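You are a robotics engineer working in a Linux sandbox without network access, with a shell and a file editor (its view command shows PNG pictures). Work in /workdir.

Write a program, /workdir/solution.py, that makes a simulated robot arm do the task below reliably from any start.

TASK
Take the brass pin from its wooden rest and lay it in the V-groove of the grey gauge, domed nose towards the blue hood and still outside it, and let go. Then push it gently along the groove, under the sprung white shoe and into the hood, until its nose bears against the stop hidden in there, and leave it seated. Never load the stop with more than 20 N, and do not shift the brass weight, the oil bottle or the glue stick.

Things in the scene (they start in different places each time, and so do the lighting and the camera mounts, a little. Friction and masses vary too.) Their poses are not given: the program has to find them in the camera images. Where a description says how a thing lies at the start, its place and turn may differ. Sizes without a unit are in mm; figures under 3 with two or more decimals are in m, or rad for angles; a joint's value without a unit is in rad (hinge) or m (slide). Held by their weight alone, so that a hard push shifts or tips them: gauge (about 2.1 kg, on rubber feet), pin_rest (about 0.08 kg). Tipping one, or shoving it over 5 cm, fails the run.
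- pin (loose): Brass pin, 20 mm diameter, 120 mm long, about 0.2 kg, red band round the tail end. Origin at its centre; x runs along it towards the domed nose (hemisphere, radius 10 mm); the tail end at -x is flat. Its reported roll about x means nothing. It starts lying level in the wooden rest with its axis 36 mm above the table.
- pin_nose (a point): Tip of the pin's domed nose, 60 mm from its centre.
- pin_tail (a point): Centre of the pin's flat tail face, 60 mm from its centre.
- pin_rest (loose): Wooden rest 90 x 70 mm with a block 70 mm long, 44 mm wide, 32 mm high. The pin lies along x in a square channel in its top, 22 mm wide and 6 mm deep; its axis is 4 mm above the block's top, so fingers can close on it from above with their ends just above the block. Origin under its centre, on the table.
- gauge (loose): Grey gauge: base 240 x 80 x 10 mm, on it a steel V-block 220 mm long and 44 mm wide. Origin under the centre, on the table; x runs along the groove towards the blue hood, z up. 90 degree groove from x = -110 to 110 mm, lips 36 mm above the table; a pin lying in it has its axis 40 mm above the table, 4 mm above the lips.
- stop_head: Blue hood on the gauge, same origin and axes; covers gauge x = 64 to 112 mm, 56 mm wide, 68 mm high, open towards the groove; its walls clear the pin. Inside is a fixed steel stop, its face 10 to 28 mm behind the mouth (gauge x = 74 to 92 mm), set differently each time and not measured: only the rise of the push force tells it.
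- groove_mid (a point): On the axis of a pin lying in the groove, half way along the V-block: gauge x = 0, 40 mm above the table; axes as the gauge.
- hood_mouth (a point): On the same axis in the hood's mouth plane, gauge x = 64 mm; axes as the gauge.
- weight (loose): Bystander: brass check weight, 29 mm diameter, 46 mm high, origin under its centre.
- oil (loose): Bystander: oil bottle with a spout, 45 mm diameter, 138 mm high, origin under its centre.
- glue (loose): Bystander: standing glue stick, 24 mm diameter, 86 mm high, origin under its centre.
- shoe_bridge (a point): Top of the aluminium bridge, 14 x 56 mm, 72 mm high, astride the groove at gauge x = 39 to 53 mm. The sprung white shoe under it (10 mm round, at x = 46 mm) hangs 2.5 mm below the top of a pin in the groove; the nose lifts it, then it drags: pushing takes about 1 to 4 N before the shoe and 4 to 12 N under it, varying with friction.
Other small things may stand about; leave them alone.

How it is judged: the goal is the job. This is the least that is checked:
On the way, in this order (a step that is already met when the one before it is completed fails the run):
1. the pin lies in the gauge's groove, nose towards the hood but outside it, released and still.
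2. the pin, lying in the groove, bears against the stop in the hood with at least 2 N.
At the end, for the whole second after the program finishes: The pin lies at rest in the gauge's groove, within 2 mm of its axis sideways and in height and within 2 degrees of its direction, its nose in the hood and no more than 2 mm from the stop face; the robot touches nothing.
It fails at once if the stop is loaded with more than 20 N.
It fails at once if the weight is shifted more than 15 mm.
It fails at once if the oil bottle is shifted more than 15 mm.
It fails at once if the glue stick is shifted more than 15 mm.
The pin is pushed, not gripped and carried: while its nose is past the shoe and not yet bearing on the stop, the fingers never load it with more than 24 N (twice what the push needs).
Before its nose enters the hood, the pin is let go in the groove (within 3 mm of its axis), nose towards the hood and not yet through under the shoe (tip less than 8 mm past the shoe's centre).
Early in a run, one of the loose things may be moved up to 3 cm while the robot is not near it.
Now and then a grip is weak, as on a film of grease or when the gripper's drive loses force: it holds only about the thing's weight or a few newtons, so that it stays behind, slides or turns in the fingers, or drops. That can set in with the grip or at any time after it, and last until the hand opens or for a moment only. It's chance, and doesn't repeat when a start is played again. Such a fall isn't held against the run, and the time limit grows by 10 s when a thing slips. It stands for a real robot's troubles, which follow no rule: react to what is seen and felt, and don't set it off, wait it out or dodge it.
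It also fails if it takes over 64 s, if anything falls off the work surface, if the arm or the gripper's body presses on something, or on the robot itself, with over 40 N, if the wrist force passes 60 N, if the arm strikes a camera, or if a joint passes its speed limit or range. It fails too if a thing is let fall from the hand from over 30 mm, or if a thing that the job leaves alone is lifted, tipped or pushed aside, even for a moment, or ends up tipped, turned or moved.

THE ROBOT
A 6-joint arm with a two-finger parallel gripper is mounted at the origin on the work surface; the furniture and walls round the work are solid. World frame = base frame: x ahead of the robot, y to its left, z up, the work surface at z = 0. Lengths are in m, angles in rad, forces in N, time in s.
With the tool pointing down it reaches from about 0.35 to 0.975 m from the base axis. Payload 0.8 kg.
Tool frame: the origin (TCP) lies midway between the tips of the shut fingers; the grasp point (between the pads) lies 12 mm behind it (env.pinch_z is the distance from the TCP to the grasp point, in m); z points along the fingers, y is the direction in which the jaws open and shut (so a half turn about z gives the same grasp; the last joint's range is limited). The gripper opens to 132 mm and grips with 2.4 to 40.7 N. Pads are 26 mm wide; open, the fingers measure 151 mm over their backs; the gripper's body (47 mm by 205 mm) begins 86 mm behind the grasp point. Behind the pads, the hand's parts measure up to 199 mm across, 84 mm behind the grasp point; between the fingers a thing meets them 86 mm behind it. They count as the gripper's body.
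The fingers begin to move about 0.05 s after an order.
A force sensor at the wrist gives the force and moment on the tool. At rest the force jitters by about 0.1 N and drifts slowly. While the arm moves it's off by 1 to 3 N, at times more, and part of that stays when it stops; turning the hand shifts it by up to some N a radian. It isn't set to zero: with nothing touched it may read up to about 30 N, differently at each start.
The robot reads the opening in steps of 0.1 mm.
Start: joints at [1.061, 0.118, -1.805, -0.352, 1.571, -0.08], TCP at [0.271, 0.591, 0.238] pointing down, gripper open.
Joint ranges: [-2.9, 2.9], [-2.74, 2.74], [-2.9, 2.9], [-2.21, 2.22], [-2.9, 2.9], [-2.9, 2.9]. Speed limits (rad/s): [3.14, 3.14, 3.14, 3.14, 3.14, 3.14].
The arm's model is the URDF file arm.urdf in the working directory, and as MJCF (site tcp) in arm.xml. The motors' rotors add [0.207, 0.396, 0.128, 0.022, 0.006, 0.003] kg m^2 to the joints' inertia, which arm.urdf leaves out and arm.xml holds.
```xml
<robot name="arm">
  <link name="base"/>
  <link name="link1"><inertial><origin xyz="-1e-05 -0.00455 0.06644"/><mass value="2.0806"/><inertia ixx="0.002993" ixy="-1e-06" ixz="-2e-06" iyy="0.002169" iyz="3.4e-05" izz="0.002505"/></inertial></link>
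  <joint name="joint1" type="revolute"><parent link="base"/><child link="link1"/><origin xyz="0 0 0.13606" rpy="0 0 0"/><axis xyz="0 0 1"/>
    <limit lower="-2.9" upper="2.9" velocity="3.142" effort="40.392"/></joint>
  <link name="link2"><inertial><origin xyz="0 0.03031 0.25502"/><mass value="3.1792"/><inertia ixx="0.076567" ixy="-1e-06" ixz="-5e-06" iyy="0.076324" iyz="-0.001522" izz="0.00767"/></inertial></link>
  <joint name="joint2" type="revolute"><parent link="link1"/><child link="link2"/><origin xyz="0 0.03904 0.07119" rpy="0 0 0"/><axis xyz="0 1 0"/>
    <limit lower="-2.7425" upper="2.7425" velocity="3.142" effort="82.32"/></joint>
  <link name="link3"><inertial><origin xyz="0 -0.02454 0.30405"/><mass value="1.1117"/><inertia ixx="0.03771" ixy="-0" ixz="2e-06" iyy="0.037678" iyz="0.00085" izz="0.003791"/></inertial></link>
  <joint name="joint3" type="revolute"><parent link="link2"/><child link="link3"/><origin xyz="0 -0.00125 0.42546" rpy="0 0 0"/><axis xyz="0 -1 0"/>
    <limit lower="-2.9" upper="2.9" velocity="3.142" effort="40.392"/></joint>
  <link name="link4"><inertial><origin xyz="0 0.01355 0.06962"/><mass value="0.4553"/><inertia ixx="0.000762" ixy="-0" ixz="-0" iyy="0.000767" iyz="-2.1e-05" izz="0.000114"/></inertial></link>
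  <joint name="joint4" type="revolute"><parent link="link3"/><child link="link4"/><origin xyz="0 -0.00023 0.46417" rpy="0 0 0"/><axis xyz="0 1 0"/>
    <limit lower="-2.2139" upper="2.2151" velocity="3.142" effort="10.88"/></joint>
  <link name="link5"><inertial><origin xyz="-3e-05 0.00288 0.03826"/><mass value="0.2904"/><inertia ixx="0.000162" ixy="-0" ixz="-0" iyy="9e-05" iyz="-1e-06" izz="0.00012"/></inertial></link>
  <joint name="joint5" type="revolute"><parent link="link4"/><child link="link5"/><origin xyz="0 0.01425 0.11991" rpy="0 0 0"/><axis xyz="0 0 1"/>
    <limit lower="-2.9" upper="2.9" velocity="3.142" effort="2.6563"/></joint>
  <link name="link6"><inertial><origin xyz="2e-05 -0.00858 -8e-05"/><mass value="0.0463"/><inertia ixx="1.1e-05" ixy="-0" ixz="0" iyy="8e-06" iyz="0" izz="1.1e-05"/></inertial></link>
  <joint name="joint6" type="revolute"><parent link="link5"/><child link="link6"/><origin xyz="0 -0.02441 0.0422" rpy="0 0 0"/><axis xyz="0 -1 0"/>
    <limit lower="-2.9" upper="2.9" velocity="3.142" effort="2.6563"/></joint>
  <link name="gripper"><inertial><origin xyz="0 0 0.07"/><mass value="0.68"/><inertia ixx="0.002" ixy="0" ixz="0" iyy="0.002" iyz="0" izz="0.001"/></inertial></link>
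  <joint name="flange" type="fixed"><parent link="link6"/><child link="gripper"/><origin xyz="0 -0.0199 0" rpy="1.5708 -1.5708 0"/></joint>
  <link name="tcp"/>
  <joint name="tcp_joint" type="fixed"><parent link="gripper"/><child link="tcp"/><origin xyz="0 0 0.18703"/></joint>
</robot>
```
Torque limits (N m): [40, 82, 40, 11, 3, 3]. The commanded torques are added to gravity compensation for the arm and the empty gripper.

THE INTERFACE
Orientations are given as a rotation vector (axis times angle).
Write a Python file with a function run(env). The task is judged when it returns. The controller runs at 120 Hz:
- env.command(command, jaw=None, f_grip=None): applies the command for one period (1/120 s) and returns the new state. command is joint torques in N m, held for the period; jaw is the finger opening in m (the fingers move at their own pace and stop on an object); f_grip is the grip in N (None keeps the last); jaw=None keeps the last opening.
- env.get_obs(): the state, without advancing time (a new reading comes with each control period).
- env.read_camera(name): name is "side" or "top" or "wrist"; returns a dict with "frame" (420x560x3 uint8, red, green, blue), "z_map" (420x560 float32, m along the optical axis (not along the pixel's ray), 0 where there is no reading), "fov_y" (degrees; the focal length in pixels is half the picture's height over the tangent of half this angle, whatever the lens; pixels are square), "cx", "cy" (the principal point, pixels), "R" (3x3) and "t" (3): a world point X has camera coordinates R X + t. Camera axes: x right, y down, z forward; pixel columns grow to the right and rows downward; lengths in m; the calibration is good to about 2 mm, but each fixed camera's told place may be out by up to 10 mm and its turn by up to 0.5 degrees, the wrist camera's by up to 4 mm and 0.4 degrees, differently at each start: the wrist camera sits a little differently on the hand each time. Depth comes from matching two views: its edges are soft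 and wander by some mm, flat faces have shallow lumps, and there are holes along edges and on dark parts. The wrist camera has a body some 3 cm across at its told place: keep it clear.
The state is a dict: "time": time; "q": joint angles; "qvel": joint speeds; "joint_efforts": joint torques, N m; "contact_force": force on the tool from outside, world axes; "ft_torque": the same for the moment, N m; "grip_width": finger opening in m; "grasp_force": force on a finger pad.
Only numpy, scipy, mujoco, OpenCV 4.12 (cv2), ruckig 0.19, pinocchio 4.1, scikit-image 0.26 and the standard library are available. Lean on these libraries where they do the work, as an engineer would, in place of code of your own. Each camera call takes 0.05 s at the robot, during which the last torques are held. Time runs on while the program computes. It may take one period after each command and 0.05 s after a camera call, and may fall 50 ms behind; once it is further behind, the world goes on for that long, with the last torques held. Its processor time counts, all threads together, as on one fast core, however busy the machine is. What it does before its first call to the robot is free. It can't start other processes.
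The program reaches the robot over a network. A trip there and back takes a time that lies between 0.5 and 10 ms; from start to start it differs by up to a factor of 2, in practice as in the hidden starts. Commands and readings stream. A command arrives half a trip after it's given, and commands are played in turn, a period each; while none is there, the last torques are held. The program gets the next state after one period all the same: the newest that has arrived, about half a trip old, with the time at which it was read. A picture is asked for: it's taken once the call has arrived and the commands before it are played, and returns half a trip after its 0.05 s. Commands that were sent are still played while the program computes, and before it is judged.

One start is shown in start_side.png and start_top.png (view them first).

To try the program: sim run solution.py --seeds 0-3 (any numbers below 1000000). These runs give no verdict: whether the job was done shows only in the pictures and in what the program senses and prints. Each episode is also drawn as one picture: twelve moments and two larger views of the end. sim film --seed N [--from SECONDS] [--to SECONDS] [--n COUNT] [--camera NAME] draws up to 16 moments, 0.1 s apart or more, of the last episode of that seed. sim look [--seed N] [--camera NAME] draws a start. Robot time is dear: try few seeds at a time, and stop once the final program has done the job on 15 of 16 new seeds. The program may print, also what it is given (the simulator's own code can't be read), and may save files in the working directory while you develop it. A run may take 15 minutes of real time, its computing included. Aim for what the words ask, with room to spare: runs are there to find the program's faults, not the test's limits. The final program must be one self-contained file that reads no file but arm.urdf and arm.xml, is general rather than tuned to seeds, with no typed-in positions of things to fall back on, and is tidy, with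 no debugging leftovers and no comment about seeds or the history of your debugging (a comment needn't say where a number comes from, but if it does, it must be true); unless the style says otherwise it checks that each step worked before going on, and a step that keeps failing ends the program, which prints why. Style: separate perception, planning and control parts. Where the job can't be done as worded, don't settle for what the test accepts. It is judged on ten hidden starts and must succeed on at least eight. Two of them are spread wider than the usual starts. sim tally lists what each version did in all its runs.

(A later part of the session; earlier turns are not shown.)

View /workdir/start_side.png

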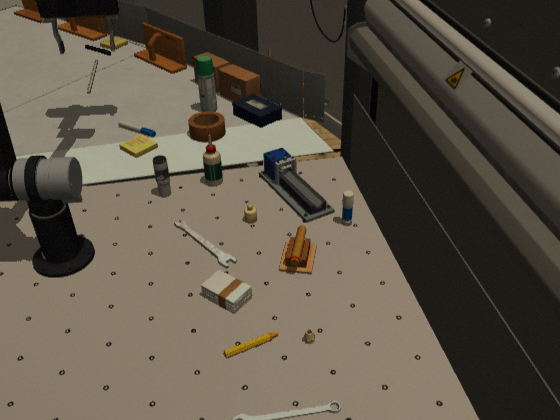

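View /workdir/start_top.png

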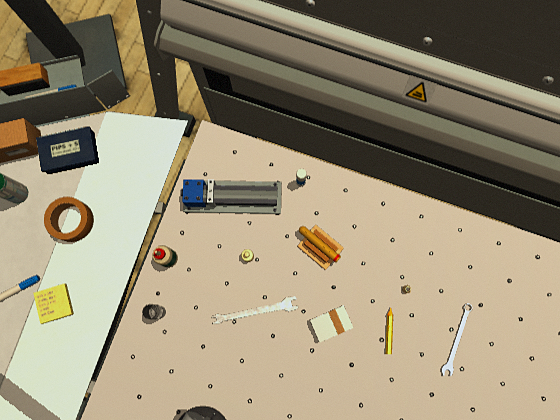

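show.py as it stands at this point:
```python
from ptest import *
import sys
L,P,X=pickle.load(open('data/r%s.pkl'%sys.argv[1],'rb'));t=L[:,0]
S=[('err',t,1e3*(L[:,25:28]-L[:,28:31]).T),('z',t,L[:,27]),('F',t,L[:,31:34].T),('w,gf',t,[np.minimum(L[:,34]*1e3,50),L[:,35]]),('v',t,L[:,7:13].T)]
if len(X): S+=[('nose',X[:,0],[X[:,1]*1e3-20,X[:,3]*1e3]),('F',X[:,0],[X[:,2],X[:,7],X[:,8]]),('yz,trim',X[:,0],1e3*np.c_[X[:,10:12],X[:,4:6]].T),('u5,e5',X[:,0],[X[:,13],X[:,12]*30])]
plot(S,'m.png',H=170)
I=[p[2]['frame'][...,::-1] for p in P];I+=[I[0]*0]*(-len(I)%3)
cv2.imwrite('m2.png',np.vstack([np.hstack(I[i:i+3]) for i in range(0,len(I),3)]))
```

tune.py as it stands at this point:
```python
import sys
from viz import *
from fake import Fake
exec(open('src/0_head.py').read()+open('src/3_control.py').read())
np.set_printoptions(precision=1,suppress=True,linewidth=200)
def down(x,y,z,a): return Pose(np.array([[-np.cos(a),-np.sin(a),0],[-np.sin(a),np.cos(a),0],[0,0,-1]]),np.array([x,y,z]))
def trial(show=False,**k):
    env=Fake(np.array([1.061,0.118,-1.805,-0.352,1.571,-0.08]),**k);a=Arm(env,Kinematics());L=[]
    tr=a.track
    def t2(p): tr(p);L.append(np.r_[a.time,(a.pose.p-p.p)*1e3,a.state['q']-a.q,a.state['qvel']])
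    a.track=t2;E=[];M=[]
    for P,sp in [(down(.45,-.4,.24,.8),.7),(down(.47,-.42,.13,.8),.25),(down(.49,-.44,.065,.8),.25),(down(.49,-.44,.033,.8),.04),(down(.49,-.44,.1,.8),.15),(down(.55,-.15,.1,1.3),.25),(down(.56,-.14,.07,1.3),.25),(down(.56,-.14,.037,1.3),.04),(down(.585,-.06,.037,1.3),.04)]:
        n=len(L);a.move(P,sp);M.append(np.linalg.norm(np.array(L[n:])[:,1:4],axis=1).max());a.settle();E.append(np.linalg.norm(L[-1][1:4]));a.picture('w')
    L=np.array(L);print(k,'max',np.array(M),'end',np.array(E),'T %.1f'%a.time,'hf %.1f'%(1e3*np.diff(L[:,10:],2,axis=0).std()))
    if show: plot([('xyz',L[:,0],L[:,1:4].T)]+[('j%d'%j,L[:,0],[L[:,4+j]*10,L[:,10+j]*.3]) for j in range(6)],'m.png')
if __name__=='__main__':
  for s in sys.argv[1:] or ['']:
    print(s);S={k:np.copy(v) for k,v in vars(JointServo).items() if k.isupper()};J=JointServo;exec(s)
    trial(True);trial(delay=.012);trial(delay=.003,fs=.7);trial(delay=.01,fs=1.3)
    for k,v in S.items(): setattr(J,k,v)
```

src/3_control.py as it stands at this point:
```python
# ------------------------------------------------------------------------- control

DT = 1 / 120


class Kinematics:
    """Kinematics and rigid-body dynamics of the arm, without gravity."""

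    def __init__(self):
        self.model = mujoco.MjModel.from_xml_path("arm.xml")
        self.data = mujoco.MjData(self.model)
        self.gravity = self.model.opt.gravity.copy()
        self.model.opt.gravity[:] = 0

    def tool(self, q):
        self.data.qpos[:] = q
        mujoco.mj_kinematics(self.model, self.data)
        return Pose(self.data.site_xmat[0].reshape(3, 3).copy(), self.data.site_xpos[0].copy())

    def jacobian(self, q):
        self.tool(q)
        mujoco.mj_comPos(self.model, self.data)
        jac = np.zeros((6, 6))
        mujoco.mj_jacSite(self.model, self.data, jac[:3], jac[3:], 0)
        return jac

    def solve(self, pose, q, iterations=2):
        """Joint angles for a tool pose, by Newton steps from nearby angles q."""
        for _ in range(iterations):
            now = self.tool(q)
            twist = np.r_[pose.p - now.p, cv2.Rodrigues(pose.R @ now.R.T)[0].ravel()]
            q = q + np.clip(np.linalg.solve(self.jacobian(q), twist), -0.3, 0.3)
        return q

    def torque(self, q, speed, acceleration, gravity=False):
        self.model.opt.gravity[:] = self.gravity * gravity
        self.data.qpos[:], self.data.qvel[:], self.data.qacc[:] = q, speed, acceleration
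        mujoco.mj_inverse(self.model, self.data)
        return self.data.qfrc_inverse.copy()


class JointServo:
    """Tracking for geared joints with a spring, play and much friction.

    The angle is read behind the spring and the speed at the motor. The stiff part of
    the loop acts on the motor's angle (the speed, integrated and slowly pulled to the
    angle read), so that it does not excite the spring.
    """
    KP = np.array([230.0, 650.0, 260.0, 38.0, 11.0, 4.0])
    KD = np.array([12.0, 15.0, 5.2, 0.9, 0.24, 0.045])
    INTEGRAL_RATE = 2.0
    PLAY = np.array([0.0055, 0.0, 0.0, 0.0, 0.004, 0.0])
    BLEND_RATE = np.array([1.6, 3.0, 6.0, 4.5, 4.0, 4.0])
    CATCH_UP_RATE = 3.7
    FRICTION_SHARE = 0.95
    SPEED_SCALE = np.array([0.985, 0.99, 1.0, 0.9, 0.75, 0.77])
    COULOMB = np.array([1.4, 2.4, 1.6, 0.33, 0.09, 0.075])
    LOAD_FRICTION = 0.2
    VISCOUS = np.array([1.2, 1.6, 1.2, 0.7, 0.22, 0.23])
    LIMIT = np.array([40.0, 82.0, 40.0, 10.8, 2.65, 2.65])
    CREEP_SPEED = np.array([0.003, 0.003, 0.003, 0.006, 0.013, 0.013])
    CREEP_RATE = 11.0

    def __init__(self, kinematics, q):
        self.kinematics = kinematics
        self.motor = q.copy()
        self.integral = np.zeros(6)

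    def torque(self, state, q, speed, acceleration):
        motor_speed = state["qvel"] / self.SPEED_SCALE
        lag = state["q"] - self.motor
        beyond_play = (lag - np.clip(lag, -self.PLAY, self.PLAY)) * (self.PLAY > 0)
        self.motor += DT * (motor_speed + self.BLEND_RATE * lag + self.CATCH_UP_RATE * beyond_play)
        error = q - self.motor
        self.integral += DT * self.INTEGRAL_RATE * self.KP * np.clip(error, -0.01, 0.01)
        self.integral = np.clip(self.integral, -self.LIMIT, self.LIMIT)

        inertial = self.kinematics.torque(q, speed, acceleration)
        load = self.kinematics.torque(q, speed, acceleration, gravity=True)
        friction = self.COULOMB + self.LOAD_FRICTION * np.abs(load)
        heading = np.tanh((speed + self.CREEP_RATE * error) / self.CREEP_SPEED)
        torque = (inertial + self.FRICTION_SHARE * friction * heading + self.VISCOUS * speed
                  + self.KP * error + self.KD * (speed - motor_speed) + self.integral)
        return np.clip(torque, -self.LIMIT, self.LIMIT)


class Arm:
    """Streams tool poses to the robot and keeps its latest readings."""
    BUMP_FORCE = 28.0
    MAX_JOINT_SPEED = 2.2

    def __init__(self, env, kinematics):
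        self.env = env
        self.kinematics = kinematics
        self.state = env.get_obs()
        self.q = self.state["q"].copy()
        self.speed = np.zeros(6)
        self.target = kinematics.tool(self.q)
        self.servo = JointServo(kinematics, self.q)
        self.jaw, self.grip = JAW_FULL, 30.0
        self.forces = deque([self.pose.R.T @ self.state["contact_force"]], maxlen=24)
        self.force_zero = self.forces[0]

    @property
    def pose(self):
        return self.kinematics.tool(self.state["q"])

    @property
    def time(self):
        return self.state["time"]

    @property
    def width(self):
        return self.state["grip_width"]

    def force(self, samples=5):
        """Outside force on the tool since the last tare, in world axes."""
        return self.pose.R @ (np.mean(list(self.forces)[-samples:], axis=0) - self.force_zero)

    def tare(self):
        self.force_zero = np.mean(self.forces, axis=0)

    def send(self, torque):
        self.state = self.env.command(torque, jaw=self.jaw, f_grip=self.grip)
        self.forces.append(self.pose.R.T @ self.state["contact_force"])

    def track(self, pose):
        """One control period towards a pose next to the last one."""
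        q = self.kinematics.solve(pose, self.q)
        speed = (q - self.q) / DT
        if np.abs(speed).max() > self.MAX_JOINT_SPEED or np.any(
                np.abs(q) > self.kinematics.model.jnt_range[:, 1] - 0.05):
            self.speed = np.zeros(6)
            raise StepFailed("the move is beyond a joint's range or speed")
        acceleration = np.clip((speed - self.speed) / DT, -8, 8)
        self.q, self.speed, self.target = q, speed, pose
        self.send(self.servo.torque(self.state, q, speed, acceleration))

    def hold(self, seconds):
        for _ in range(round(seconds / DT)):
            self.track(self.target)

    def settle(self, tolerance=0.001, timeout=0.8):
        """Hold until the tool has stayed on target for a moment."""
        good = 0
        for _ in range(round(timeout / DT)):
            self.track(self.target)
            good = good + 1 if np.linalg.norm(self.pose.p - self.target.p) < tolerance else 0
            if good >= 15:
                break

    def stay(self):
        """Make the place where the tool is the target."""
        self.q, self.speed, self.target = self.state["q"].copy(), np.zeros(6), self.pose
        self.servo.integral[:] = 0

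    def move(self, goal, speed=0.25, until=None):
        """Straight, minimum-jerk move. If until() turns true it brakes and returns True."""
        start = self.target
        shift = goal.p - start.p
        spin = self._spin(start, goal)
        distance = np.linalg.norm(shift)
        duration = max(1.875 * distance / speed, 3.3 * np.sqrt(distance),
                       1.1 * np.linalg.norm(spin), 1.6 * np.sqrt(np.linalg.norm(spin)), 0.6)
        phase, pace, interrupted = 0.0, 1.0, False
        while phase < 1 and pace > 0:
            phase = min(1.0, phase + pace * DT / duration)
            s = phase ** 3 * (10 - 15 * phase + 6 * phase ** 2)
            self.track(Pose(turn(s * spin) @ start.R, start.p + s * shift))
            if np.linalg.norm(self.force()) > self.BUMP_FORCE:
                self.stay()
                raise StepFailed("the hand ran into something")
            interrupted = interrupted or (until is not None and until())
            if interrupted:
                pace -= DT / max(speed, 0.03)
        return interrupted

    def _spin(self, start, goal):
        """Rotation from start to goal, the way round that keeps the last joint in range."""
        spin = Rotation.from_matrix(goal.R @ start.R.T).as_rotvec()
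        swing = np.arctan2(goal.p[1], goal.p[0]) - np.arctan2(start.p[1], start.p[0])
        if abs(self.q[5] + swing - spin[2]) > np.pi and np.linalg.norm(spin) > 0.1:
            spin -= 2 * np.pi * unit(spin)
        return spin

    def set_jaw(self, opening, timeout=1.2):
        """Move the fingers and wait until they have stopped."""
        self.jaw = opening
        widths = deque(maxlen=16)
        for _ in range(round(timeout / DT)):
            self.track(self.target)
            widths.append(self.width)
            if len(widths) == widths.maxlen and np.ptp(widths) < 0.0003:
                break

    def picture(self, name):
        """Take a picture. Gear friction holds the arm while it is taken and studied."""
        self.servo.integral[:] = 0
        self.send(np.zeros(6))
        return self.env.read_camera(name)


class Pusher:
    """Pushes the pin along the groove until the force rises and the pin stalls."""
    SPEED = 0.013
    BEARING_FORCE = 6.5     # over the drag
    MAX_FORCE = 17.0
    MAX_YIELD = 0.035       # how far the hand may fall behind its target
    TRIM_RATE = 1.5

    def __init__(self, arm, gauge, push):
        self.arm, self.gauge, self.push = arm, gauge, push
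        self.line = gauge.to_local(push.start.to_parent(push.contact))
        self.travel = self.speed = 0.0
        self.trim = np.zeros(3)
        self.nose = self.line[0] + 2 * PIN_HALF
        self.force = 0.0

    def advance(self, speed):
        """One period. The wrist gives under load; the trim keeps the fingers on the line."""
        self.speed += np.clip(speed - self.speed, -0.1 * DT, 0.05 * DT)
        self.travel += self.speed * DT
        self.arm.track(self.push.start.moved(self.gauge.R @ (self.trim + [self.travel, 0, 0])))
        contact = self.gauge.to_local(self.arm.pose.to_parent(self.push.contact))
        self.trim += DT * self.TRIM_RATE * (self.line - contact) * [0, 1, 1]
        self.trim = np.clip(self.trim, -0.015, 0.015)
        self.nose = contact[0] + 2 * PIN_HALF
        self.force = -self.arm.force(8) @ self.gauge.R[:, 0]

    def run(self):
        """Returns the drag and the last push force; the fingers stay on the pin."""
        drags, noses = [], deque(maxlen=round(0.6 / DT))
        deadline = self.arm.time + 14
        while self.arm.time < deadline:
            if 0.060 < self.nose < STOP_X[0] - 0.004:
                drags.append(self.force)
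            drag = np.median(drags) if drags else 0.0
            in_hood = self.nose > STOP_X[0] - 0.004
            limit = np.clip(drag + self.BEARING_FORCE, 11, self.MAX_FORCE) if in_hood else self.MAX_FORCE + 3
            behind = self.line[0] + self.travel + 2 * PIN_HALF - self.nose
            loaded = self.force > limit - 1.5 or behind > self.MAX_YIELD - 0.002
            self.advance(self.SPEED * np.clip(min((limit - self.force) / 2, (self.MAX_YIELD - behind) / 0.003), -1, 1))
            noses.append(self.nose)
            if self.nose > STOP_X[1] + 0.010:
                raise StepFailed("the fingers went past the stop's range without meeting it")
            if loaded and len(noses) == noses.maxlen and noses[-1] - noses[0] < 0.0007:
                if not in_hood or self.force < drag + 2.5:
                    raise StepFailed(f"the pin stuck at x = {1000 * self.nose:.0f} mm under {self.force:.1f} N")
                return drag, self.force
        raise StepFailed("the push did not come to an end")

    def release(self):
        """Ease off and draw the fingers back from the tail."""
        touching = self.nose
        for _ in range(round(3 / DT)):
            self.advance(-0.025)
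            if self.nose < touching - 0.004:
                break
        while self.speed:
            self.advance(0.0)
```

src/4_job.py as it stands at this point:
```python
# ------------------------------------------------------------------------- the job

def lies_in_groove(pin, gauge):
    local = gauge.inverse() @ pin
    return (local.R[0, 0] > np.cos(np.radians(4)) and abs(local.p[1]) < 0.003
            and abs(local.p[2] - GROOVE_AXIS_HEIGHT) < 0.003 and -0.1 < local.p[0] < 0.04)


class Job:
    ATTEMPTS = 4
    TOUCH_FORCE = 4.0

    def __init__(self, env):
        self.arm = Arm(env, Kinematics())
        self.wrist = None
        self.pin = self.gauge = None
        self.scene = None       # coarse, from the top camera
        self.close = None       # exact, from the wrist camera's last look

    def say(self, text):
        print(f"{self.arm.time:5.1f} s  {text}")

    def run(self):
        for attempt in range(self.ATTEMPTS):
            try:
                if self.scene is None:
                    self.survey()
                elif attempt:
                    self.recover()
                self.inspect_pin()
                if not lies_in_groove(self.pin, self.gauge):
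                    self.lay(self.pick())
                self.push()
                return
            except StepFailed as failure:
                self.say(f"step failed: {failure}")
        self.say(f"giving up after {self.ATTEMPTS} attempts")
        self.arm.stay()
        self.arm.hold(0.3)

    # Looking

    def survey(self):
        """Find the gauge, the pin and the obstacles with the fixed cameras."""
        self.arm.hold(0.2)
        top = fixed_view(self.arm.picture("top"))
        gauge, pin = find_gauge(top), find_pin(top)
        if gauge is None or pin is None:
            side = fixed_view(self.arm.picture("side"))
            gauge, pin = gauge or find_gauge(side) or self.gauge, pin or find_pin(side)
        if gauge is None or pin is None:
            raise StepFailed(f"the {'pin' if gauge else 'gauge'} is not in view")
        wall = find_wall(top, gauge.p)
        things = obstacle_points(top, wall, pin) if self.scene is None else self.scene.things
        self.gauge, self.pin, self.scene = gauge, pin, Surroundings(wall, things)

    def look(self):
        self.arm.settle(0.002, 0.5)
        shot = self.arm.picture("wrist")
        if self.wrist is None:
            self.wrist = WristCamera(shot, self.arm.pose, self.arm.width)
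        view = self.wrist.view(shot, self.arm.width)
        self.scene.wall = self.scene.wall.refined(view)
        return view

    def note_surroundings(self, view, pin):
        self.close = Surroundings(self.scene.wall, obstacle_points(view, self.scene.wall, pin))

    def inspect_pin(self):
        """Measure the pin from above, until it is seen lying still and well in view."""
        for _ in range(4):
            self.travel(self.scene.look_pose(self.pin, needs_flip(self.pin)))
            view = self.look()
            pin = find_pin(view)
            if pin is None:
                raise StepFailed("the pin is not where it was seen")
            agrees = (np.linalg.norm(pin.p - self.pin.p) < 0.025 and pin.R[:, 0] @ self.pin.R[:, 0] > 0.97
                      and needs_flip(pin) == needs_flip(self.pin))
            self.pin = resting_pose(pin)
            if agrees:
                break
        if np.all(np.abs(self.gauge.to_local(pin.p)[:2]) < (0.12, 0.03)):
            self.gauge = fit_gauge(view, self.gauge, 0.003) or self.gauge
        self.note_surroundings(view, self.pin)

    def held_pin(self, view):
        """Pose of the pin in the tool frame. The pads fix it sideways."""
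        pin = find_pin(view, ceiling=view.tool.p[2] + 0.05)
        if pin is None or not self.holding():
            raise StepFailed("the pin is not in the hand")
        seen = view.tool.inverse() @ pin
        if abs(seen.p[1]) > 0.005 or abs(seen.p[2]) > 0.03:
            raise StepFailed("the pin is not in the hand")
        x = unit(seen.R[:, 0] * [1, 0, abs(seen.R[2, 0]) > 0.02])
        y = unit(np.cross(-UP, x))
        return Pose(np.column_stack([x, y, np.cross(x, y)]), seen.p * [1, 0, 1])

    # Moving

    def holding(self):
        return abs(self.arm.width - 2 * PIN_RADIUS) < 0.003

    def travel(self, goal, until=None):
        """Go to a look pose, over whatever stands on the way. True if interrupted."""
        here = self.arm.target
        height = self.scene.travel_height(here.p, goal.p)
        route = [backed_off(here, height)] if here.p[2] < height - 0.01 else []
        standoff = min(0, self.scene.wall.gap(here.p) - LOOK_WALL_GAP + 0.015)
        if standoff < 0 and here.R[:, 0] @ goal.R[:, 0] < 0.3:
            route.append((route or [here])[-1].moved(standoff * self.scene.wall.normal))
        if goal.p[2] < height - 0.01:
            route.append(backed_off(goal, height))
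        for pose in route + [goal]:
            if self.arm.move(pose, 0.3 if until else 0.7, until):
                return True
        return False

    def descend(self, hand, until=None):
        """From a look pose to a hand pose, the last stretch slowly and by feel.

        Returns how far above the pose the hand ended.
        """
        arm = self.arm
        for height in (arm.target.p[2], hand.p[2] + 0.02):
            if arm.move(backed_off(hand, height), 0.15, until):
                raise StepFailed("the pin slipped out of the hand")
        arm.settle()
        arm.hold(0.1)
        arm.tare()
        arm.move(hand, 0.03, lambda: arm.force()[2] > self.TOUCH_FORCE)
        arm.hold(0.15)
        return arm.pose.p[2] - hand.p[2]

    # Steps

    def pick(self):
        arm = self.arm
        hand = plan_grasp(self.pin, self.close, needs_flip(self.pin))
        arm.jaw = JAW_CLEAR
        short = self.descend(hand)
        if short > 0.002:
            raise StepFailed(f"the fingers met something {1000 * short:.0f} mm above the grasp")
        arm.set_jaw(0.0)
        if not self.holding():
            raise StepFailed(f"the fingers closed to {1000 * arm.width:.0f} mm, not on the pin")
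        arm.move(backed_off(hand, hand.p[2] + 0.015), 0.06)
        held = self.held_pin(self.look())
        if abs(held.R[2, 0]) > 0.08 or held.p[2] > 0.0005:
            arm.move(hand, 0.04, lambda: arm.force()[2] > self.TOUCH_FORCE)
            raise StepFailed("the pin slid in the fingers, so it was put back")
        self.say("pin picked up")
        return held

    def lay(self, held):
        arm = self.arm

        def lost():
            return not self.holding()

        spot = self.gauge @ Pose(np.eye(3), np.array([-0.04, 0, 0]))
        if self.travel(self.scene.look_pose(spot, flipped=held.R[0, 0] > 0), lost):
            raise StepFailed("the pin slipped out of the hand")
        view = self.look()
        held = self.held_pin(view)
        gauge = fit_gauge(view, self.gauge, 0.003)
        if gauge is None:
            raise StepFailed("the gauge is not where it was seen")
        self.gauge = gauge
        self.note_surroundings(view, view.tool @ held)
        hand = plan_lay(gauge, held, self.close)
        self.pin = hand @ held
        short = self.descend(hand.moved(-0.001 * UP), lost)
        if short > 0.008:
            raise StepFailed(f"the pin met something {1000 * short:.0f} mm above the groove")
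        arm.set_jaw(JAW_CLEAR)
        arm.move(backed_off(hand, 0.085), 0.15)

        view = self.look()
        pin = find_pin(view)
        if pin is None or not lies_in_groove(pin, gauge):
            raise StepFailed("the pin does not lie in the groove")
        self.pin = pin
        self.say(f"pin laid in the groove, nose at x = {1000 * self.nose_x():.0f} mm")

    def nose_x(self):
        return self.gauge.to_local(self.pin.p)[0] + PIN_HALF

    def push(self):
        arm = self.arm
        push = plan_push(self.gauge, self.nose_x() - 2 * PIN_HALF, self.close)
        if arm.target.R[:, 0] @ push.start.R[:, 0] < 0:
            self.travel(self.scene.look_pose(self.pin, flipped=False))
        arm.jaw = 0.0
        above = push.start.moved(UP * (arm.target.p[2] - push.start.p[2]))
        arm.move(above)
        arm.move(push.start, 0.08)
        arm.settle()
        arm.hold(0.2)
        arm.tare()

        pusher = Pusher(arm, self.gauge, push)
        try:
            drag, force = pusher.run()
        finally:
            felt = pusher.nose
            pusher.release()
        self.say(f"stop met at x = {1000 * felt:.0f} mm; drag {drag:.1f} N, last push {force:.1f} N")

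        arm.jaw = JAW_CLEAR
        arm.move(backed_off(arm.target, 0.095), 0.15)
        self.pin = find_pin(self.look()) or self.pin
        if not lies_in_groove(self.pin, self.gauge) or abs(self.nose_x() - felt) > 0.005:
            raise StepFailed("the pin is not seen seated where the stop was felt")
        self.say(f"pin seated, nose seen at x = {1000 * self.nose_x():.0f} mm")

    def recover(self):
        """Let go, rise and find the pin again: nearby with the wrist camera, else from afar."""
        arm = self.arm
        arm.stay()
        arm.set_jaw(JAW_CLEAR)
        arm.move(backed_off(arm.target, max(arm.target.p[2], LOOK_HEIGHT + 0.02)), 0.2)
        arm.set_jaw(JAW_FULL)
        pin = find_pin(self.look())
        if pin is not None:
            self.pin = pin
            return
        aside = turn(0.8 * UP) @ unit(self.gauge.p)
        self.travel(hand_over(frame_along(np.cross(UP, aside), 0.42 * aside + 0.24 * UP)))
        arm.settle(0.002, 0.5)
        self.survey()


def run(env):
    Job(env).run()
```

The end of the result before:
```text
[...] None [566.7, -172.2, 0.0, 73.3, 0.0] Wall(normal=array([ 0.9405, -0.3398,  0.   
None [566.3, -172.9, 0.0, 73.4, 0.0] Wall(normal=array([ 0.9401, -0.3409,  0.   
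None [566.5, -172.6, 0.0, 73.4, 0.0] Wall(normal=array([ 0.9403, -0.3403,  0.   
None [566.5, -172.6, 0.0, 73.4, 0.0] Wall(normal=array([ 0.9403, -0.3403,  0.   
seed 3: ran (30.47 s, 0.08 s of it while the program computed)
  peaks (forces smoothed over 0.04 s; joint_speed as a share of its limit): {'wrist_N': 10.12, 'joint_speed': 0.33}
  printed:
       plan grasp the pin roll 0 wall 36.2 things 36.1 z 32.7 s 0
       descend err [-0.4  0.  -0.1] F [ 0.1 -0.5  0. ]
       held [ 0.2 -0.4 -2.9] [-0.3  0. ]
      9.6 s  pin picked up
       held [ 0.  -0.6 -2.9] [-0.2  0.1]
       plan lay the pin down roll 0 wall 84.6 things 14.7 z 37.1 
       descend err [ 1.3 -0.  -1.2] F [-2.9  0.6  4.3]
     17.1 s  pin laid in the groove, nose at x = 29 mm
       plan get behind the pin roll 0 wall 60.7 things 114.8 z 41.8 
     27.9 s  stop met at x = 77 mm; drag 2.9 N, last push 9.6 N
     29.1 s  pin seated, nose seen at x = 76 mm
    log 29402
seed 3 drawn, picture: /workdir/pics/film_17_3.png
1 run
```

```bash
cd /workdir; python show.py 29402
```

View /workdir/m.png

View /workdir/m2.png

View /workdir/pics/film_17_3.png

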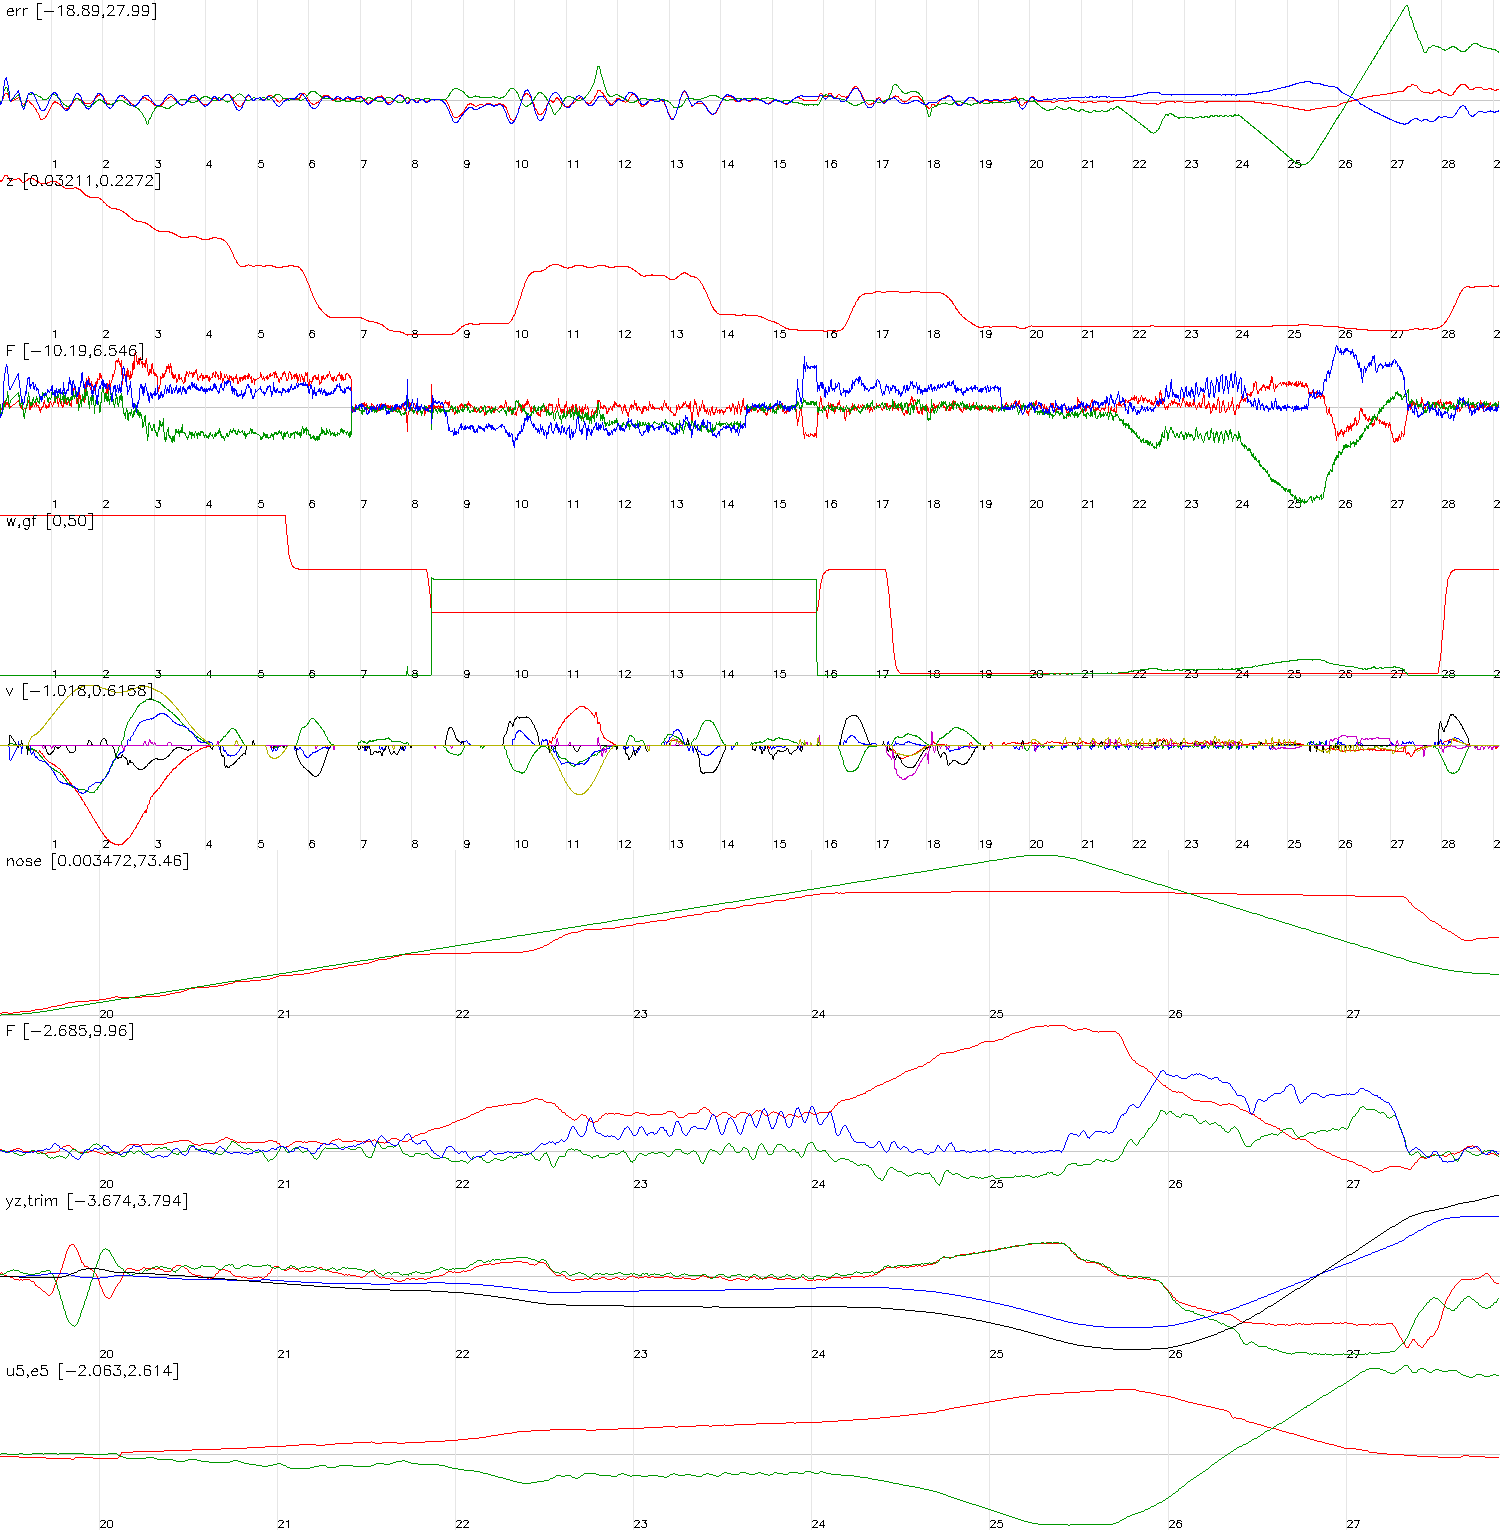

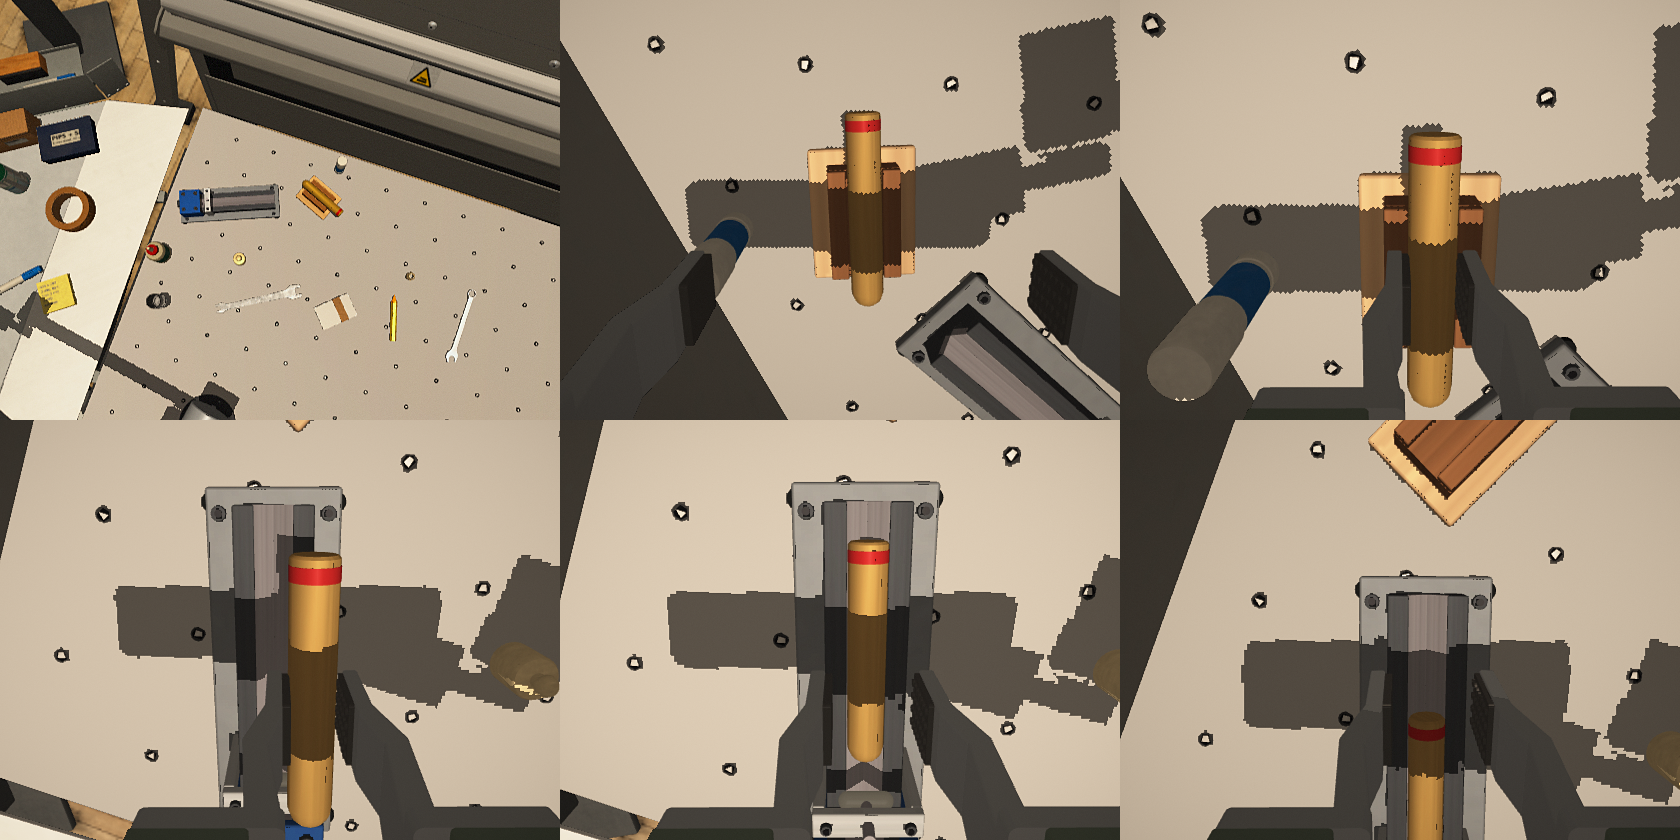

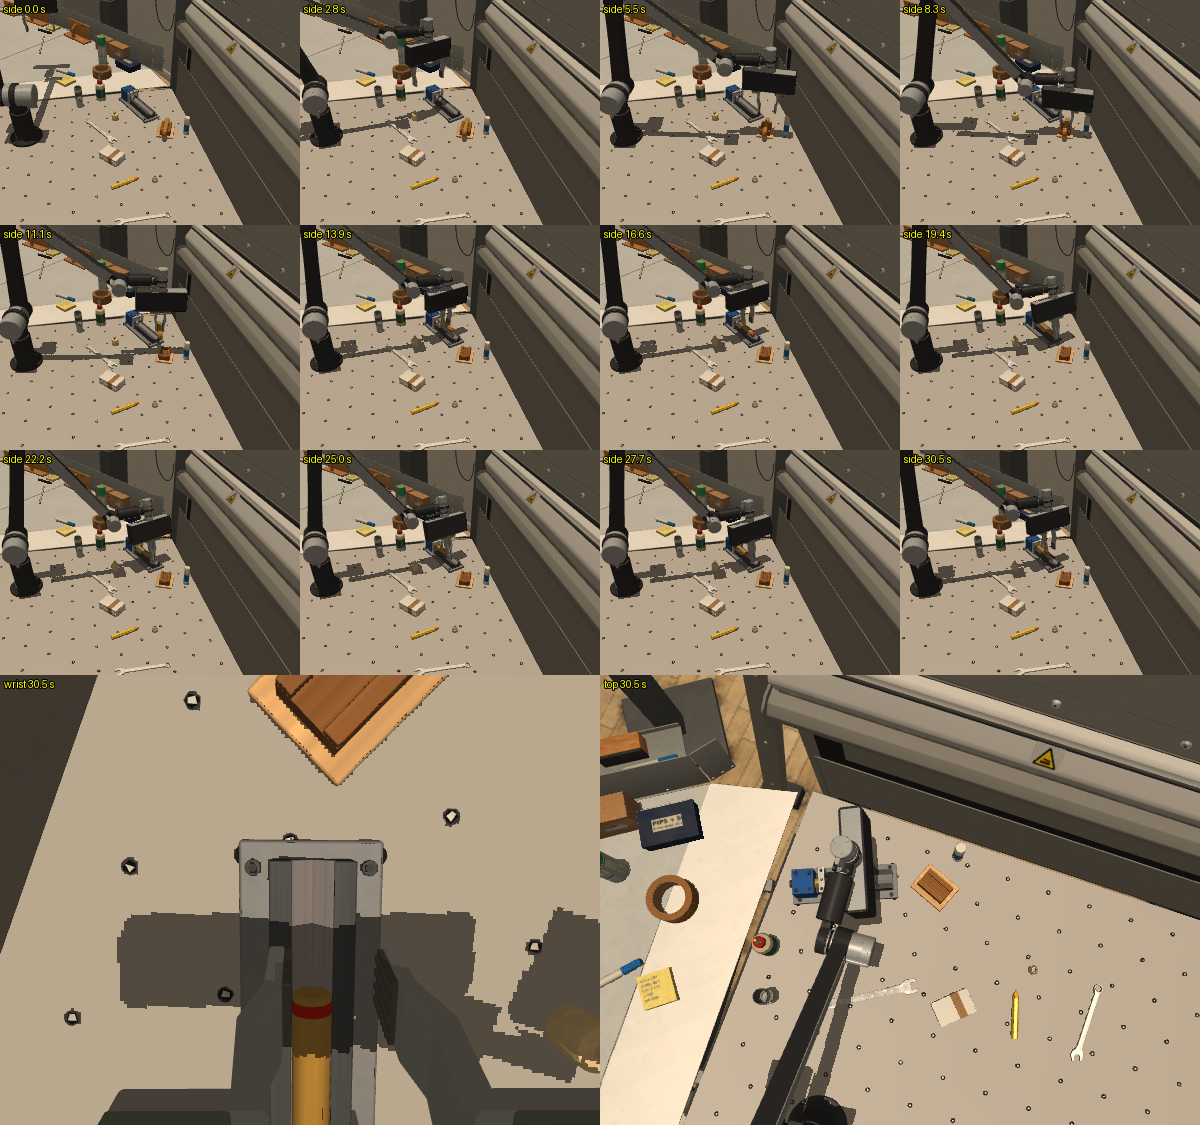

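```bash
cd /workdir; python - <<'E'
s=open('src/3_control.py').read()
s=s.replace("    INTEGRAL_RATE = 2.0\n","    INTEGRAL_RATE = 2.0\n    INTEGRAL_BAND = np.array([0.01, 0.01, 0.01, 0.02, 0.06, 0.02])\n").replace("np.clip(error, -0.01, 0.01)","np.clip(error, -self.INTEGRAL_BAND, self.INTEGRAL_BAND)")
s=s.replace("[12.0, 15.0, 5.2, 0.9,","[12.0, 17.0, 6.0, 0.95,")
i=s.index('        """Ease off and draw')
s=s[:i]+'''        """Unwind the load and draw the fingers back from the tail, a little upwards."""
        while self.speed:
            self.advance(0.0)
        back = self.nose - 2 * PIN_HALF - self.line[0] - 0.010
        self.arm.move(self.push.start.moved(self.gauge.R @ [back, 0, 0.003]), 0.06, unwind=True)
        self.arm.hold(0.2)


'''
s=s.replace('''speed=0.25, until=None):
        """Straight, minimum-jerk move. If until() turns true it brakes and returns True."""''','''speed=0.25, until=None, unwind=False):
        """Straight, minimum-jerk move. If until() turns true it brakes and returns True.

        With unwind, the torque built up against a load fades during the move.
        """''').replace('''            self.track(Pose(turn(s''','''            if unwind:
                self.servo.integral *= 1 - DT / 0.25
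            self.track(Pose(turn(s''')
open('src/3_control.py','w').write(s)
s=open('src/4_job.py').read()
s=s.replace('''    def note_surroundings(self, view, pin):
        self.close = Surroundings(self.scene.wall, obstacle_points(view, self.scene.wall, pin))
''','''    def note_surroundings(self, views, pin):
        wall = self.scene.wall
        self.close = Surroundings(wall, np.vstack([obstacle_points(view, wall, pin) for view in views]))
''').replace('''        self.note_surroundings(view, self.pin)
''','''        # A second look, with the fingers moved, shows what they hid.
        self.arm.set_jaw(JAW_CLEAR)
        self.note_surroundings([view, self.look()], self.pin)
''').replace("note_surroundings(view, view.tool","note_surroundings([view], view.tool").replace('''        arm.jaw = JAW_CLEAR
        short''','''        short''').replace("max(arm.target.p[2], LOOK_HEIGHT + 0.02)), 0.2)","max(here[2], self.scene.travel_height(here, here) + 0.02)), 0.2)").replace('''        arm.set_jaw(JAW_CLEAR)
        arm.move(backed_off(arm.target, max''','''        arm.set_jaw(JAW_CLEAR)
        here = arm.target.p
        arm.move(backed_off(arm.target, max''')
open('src/4_job.py','w').write(s)
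E
sh build.sh; ls -tr data/s*; sim run dev.py --seeds 0,5,7
```

```text
data/s0.pkl
data/s29402.pkl
data/s9455.pkl
data/s72963.pkl
data/s2407.pkl
data/s14525.pkl
data/s32855.pkl
data/s17421.pkl
data/s1162.pkl
data/s20755.pkl
data/s32571.pkl
data/s48737.pkl
data/s25050.pkl
data/s15300.pkl
data/s40238.pkl
seed 0: ran (44.95 s, 0.06 s of it while the program computed)
  peaks (forces smoothed over 0.04 s; joint_speed as a share of its limit): {'wrist_N': 11.16, 'joint_speed': 0.42}
  printed:
       plan grasp the pin roll -2 wall 9.5 things 108.3 z 32.7 s -12
       descend err [-0.  -0.1 -0.2] F [-0.  -0.   0.2]
       held [-12.4  -0.5  -2.7] [0.1 0.1]
     11.3 s  pin picked up
       held [-12.2  -0.7  -2.8] [0.2 0.1]
       plan lay the pin down roll 0 wall 24.5 things 22.6 z 37.2 
       descend err [ 0.8 -0.1 -1.5] F [-3.6  1.5  4.3]
     19.6 s  pin laid in the groove, nose at x = 29 mm
       plan get behind the pin roll 0 wall 21.6 things 27.3 z 41.8 
     29.8 s  stop met at x = 89 mm; drag 4.2 N, last push 9.6 N
     30.9 s  step failed: the pin is not seen seated where the stop was felt
       plan get behind the pin roll 0 wall 25.0 things 69.5 z 41.8 
     42.4 s  stop met at x = 89 mm; drag 0.0 N, last push 9.5 N
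     43.6 s  pin seated, nose seen at x = 88 mm
    log 32263
seed 5: ran (33.36 s, 0.07 s of it while the program computed)
  peaks (forces smoothed over 0.04 s; joint_speed as a share of its limit): {'wrist_N': 4.24, 'joint_speed': 0.37}
  printed:
       plan grasp the pin roll 0 wall 36.6 things 8.0 z 32.7 s 18
       descend err [-0.  -0.1 -0.1] F [ 0. -0. -0.]
       held [18.3 -0.6 -3. ] [-0.1 -0.2]
     11.6 s  pin picked up
       held [18.1 -0.7 -3.1] [ 0.3 -0.4]
       plan lay the pin down roll -4 wall 26.0 things 3.1 z 36.9 
       descend err [ 0.7 -3.8 -6.7] F [-0.2  0.   4.1]
     20.5 s  step failed: the pin does not lie in the groove
     24.5 s  step failed: there is no room for the hand to grasp the pin
     28.1 s  step failed: there is no room for the hand to grasp the pin
     31.7 s  step failed: there is no room for the hand to grasp the pin
     31.7 s  giving up after 4 attempts
    log 14525
seed 7: ran (29.15 s, 0.07 s of it while the program computed)
  peaks (forces smoothed over 0.04 s; joint_speed as a share of its limit): {'wrist_N': 9.77, 'joint_speed': 0.4}
  printed:
       plan grasp the pin roll -2 wall 10.4 things 32.1 z 32.7 s -18
       descend err [-0.1 -0.  -0.2] F [0.1 0.2 0. ]
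       held [-17.7  -0.4  -2.9] [0.1 0.5]
     11.0 s  pin picked up
       held [-17.7  -0.6  -3. ] [0.4 0.3]
     13.6 s  step failed: there is no room for the hand to lay the pin down
       plan get behind the pin roll 0 wall 148.8 things 119.3 z 41.8 
     26.5 s  stop met at x = 80 mm; drag 3.6 N, last push 9.6 N
     27.8 s  pin seated, nose seen at x = 78 mm
    log 17421
seed 0 drawn, picture: /workdir/pics/film_20_0.png
seed 5 drawn, picture: /workdir/pics/film_20_5.png
seed 7 drawn, picture: /workdir/pics/film_20_7.png
3 run
```

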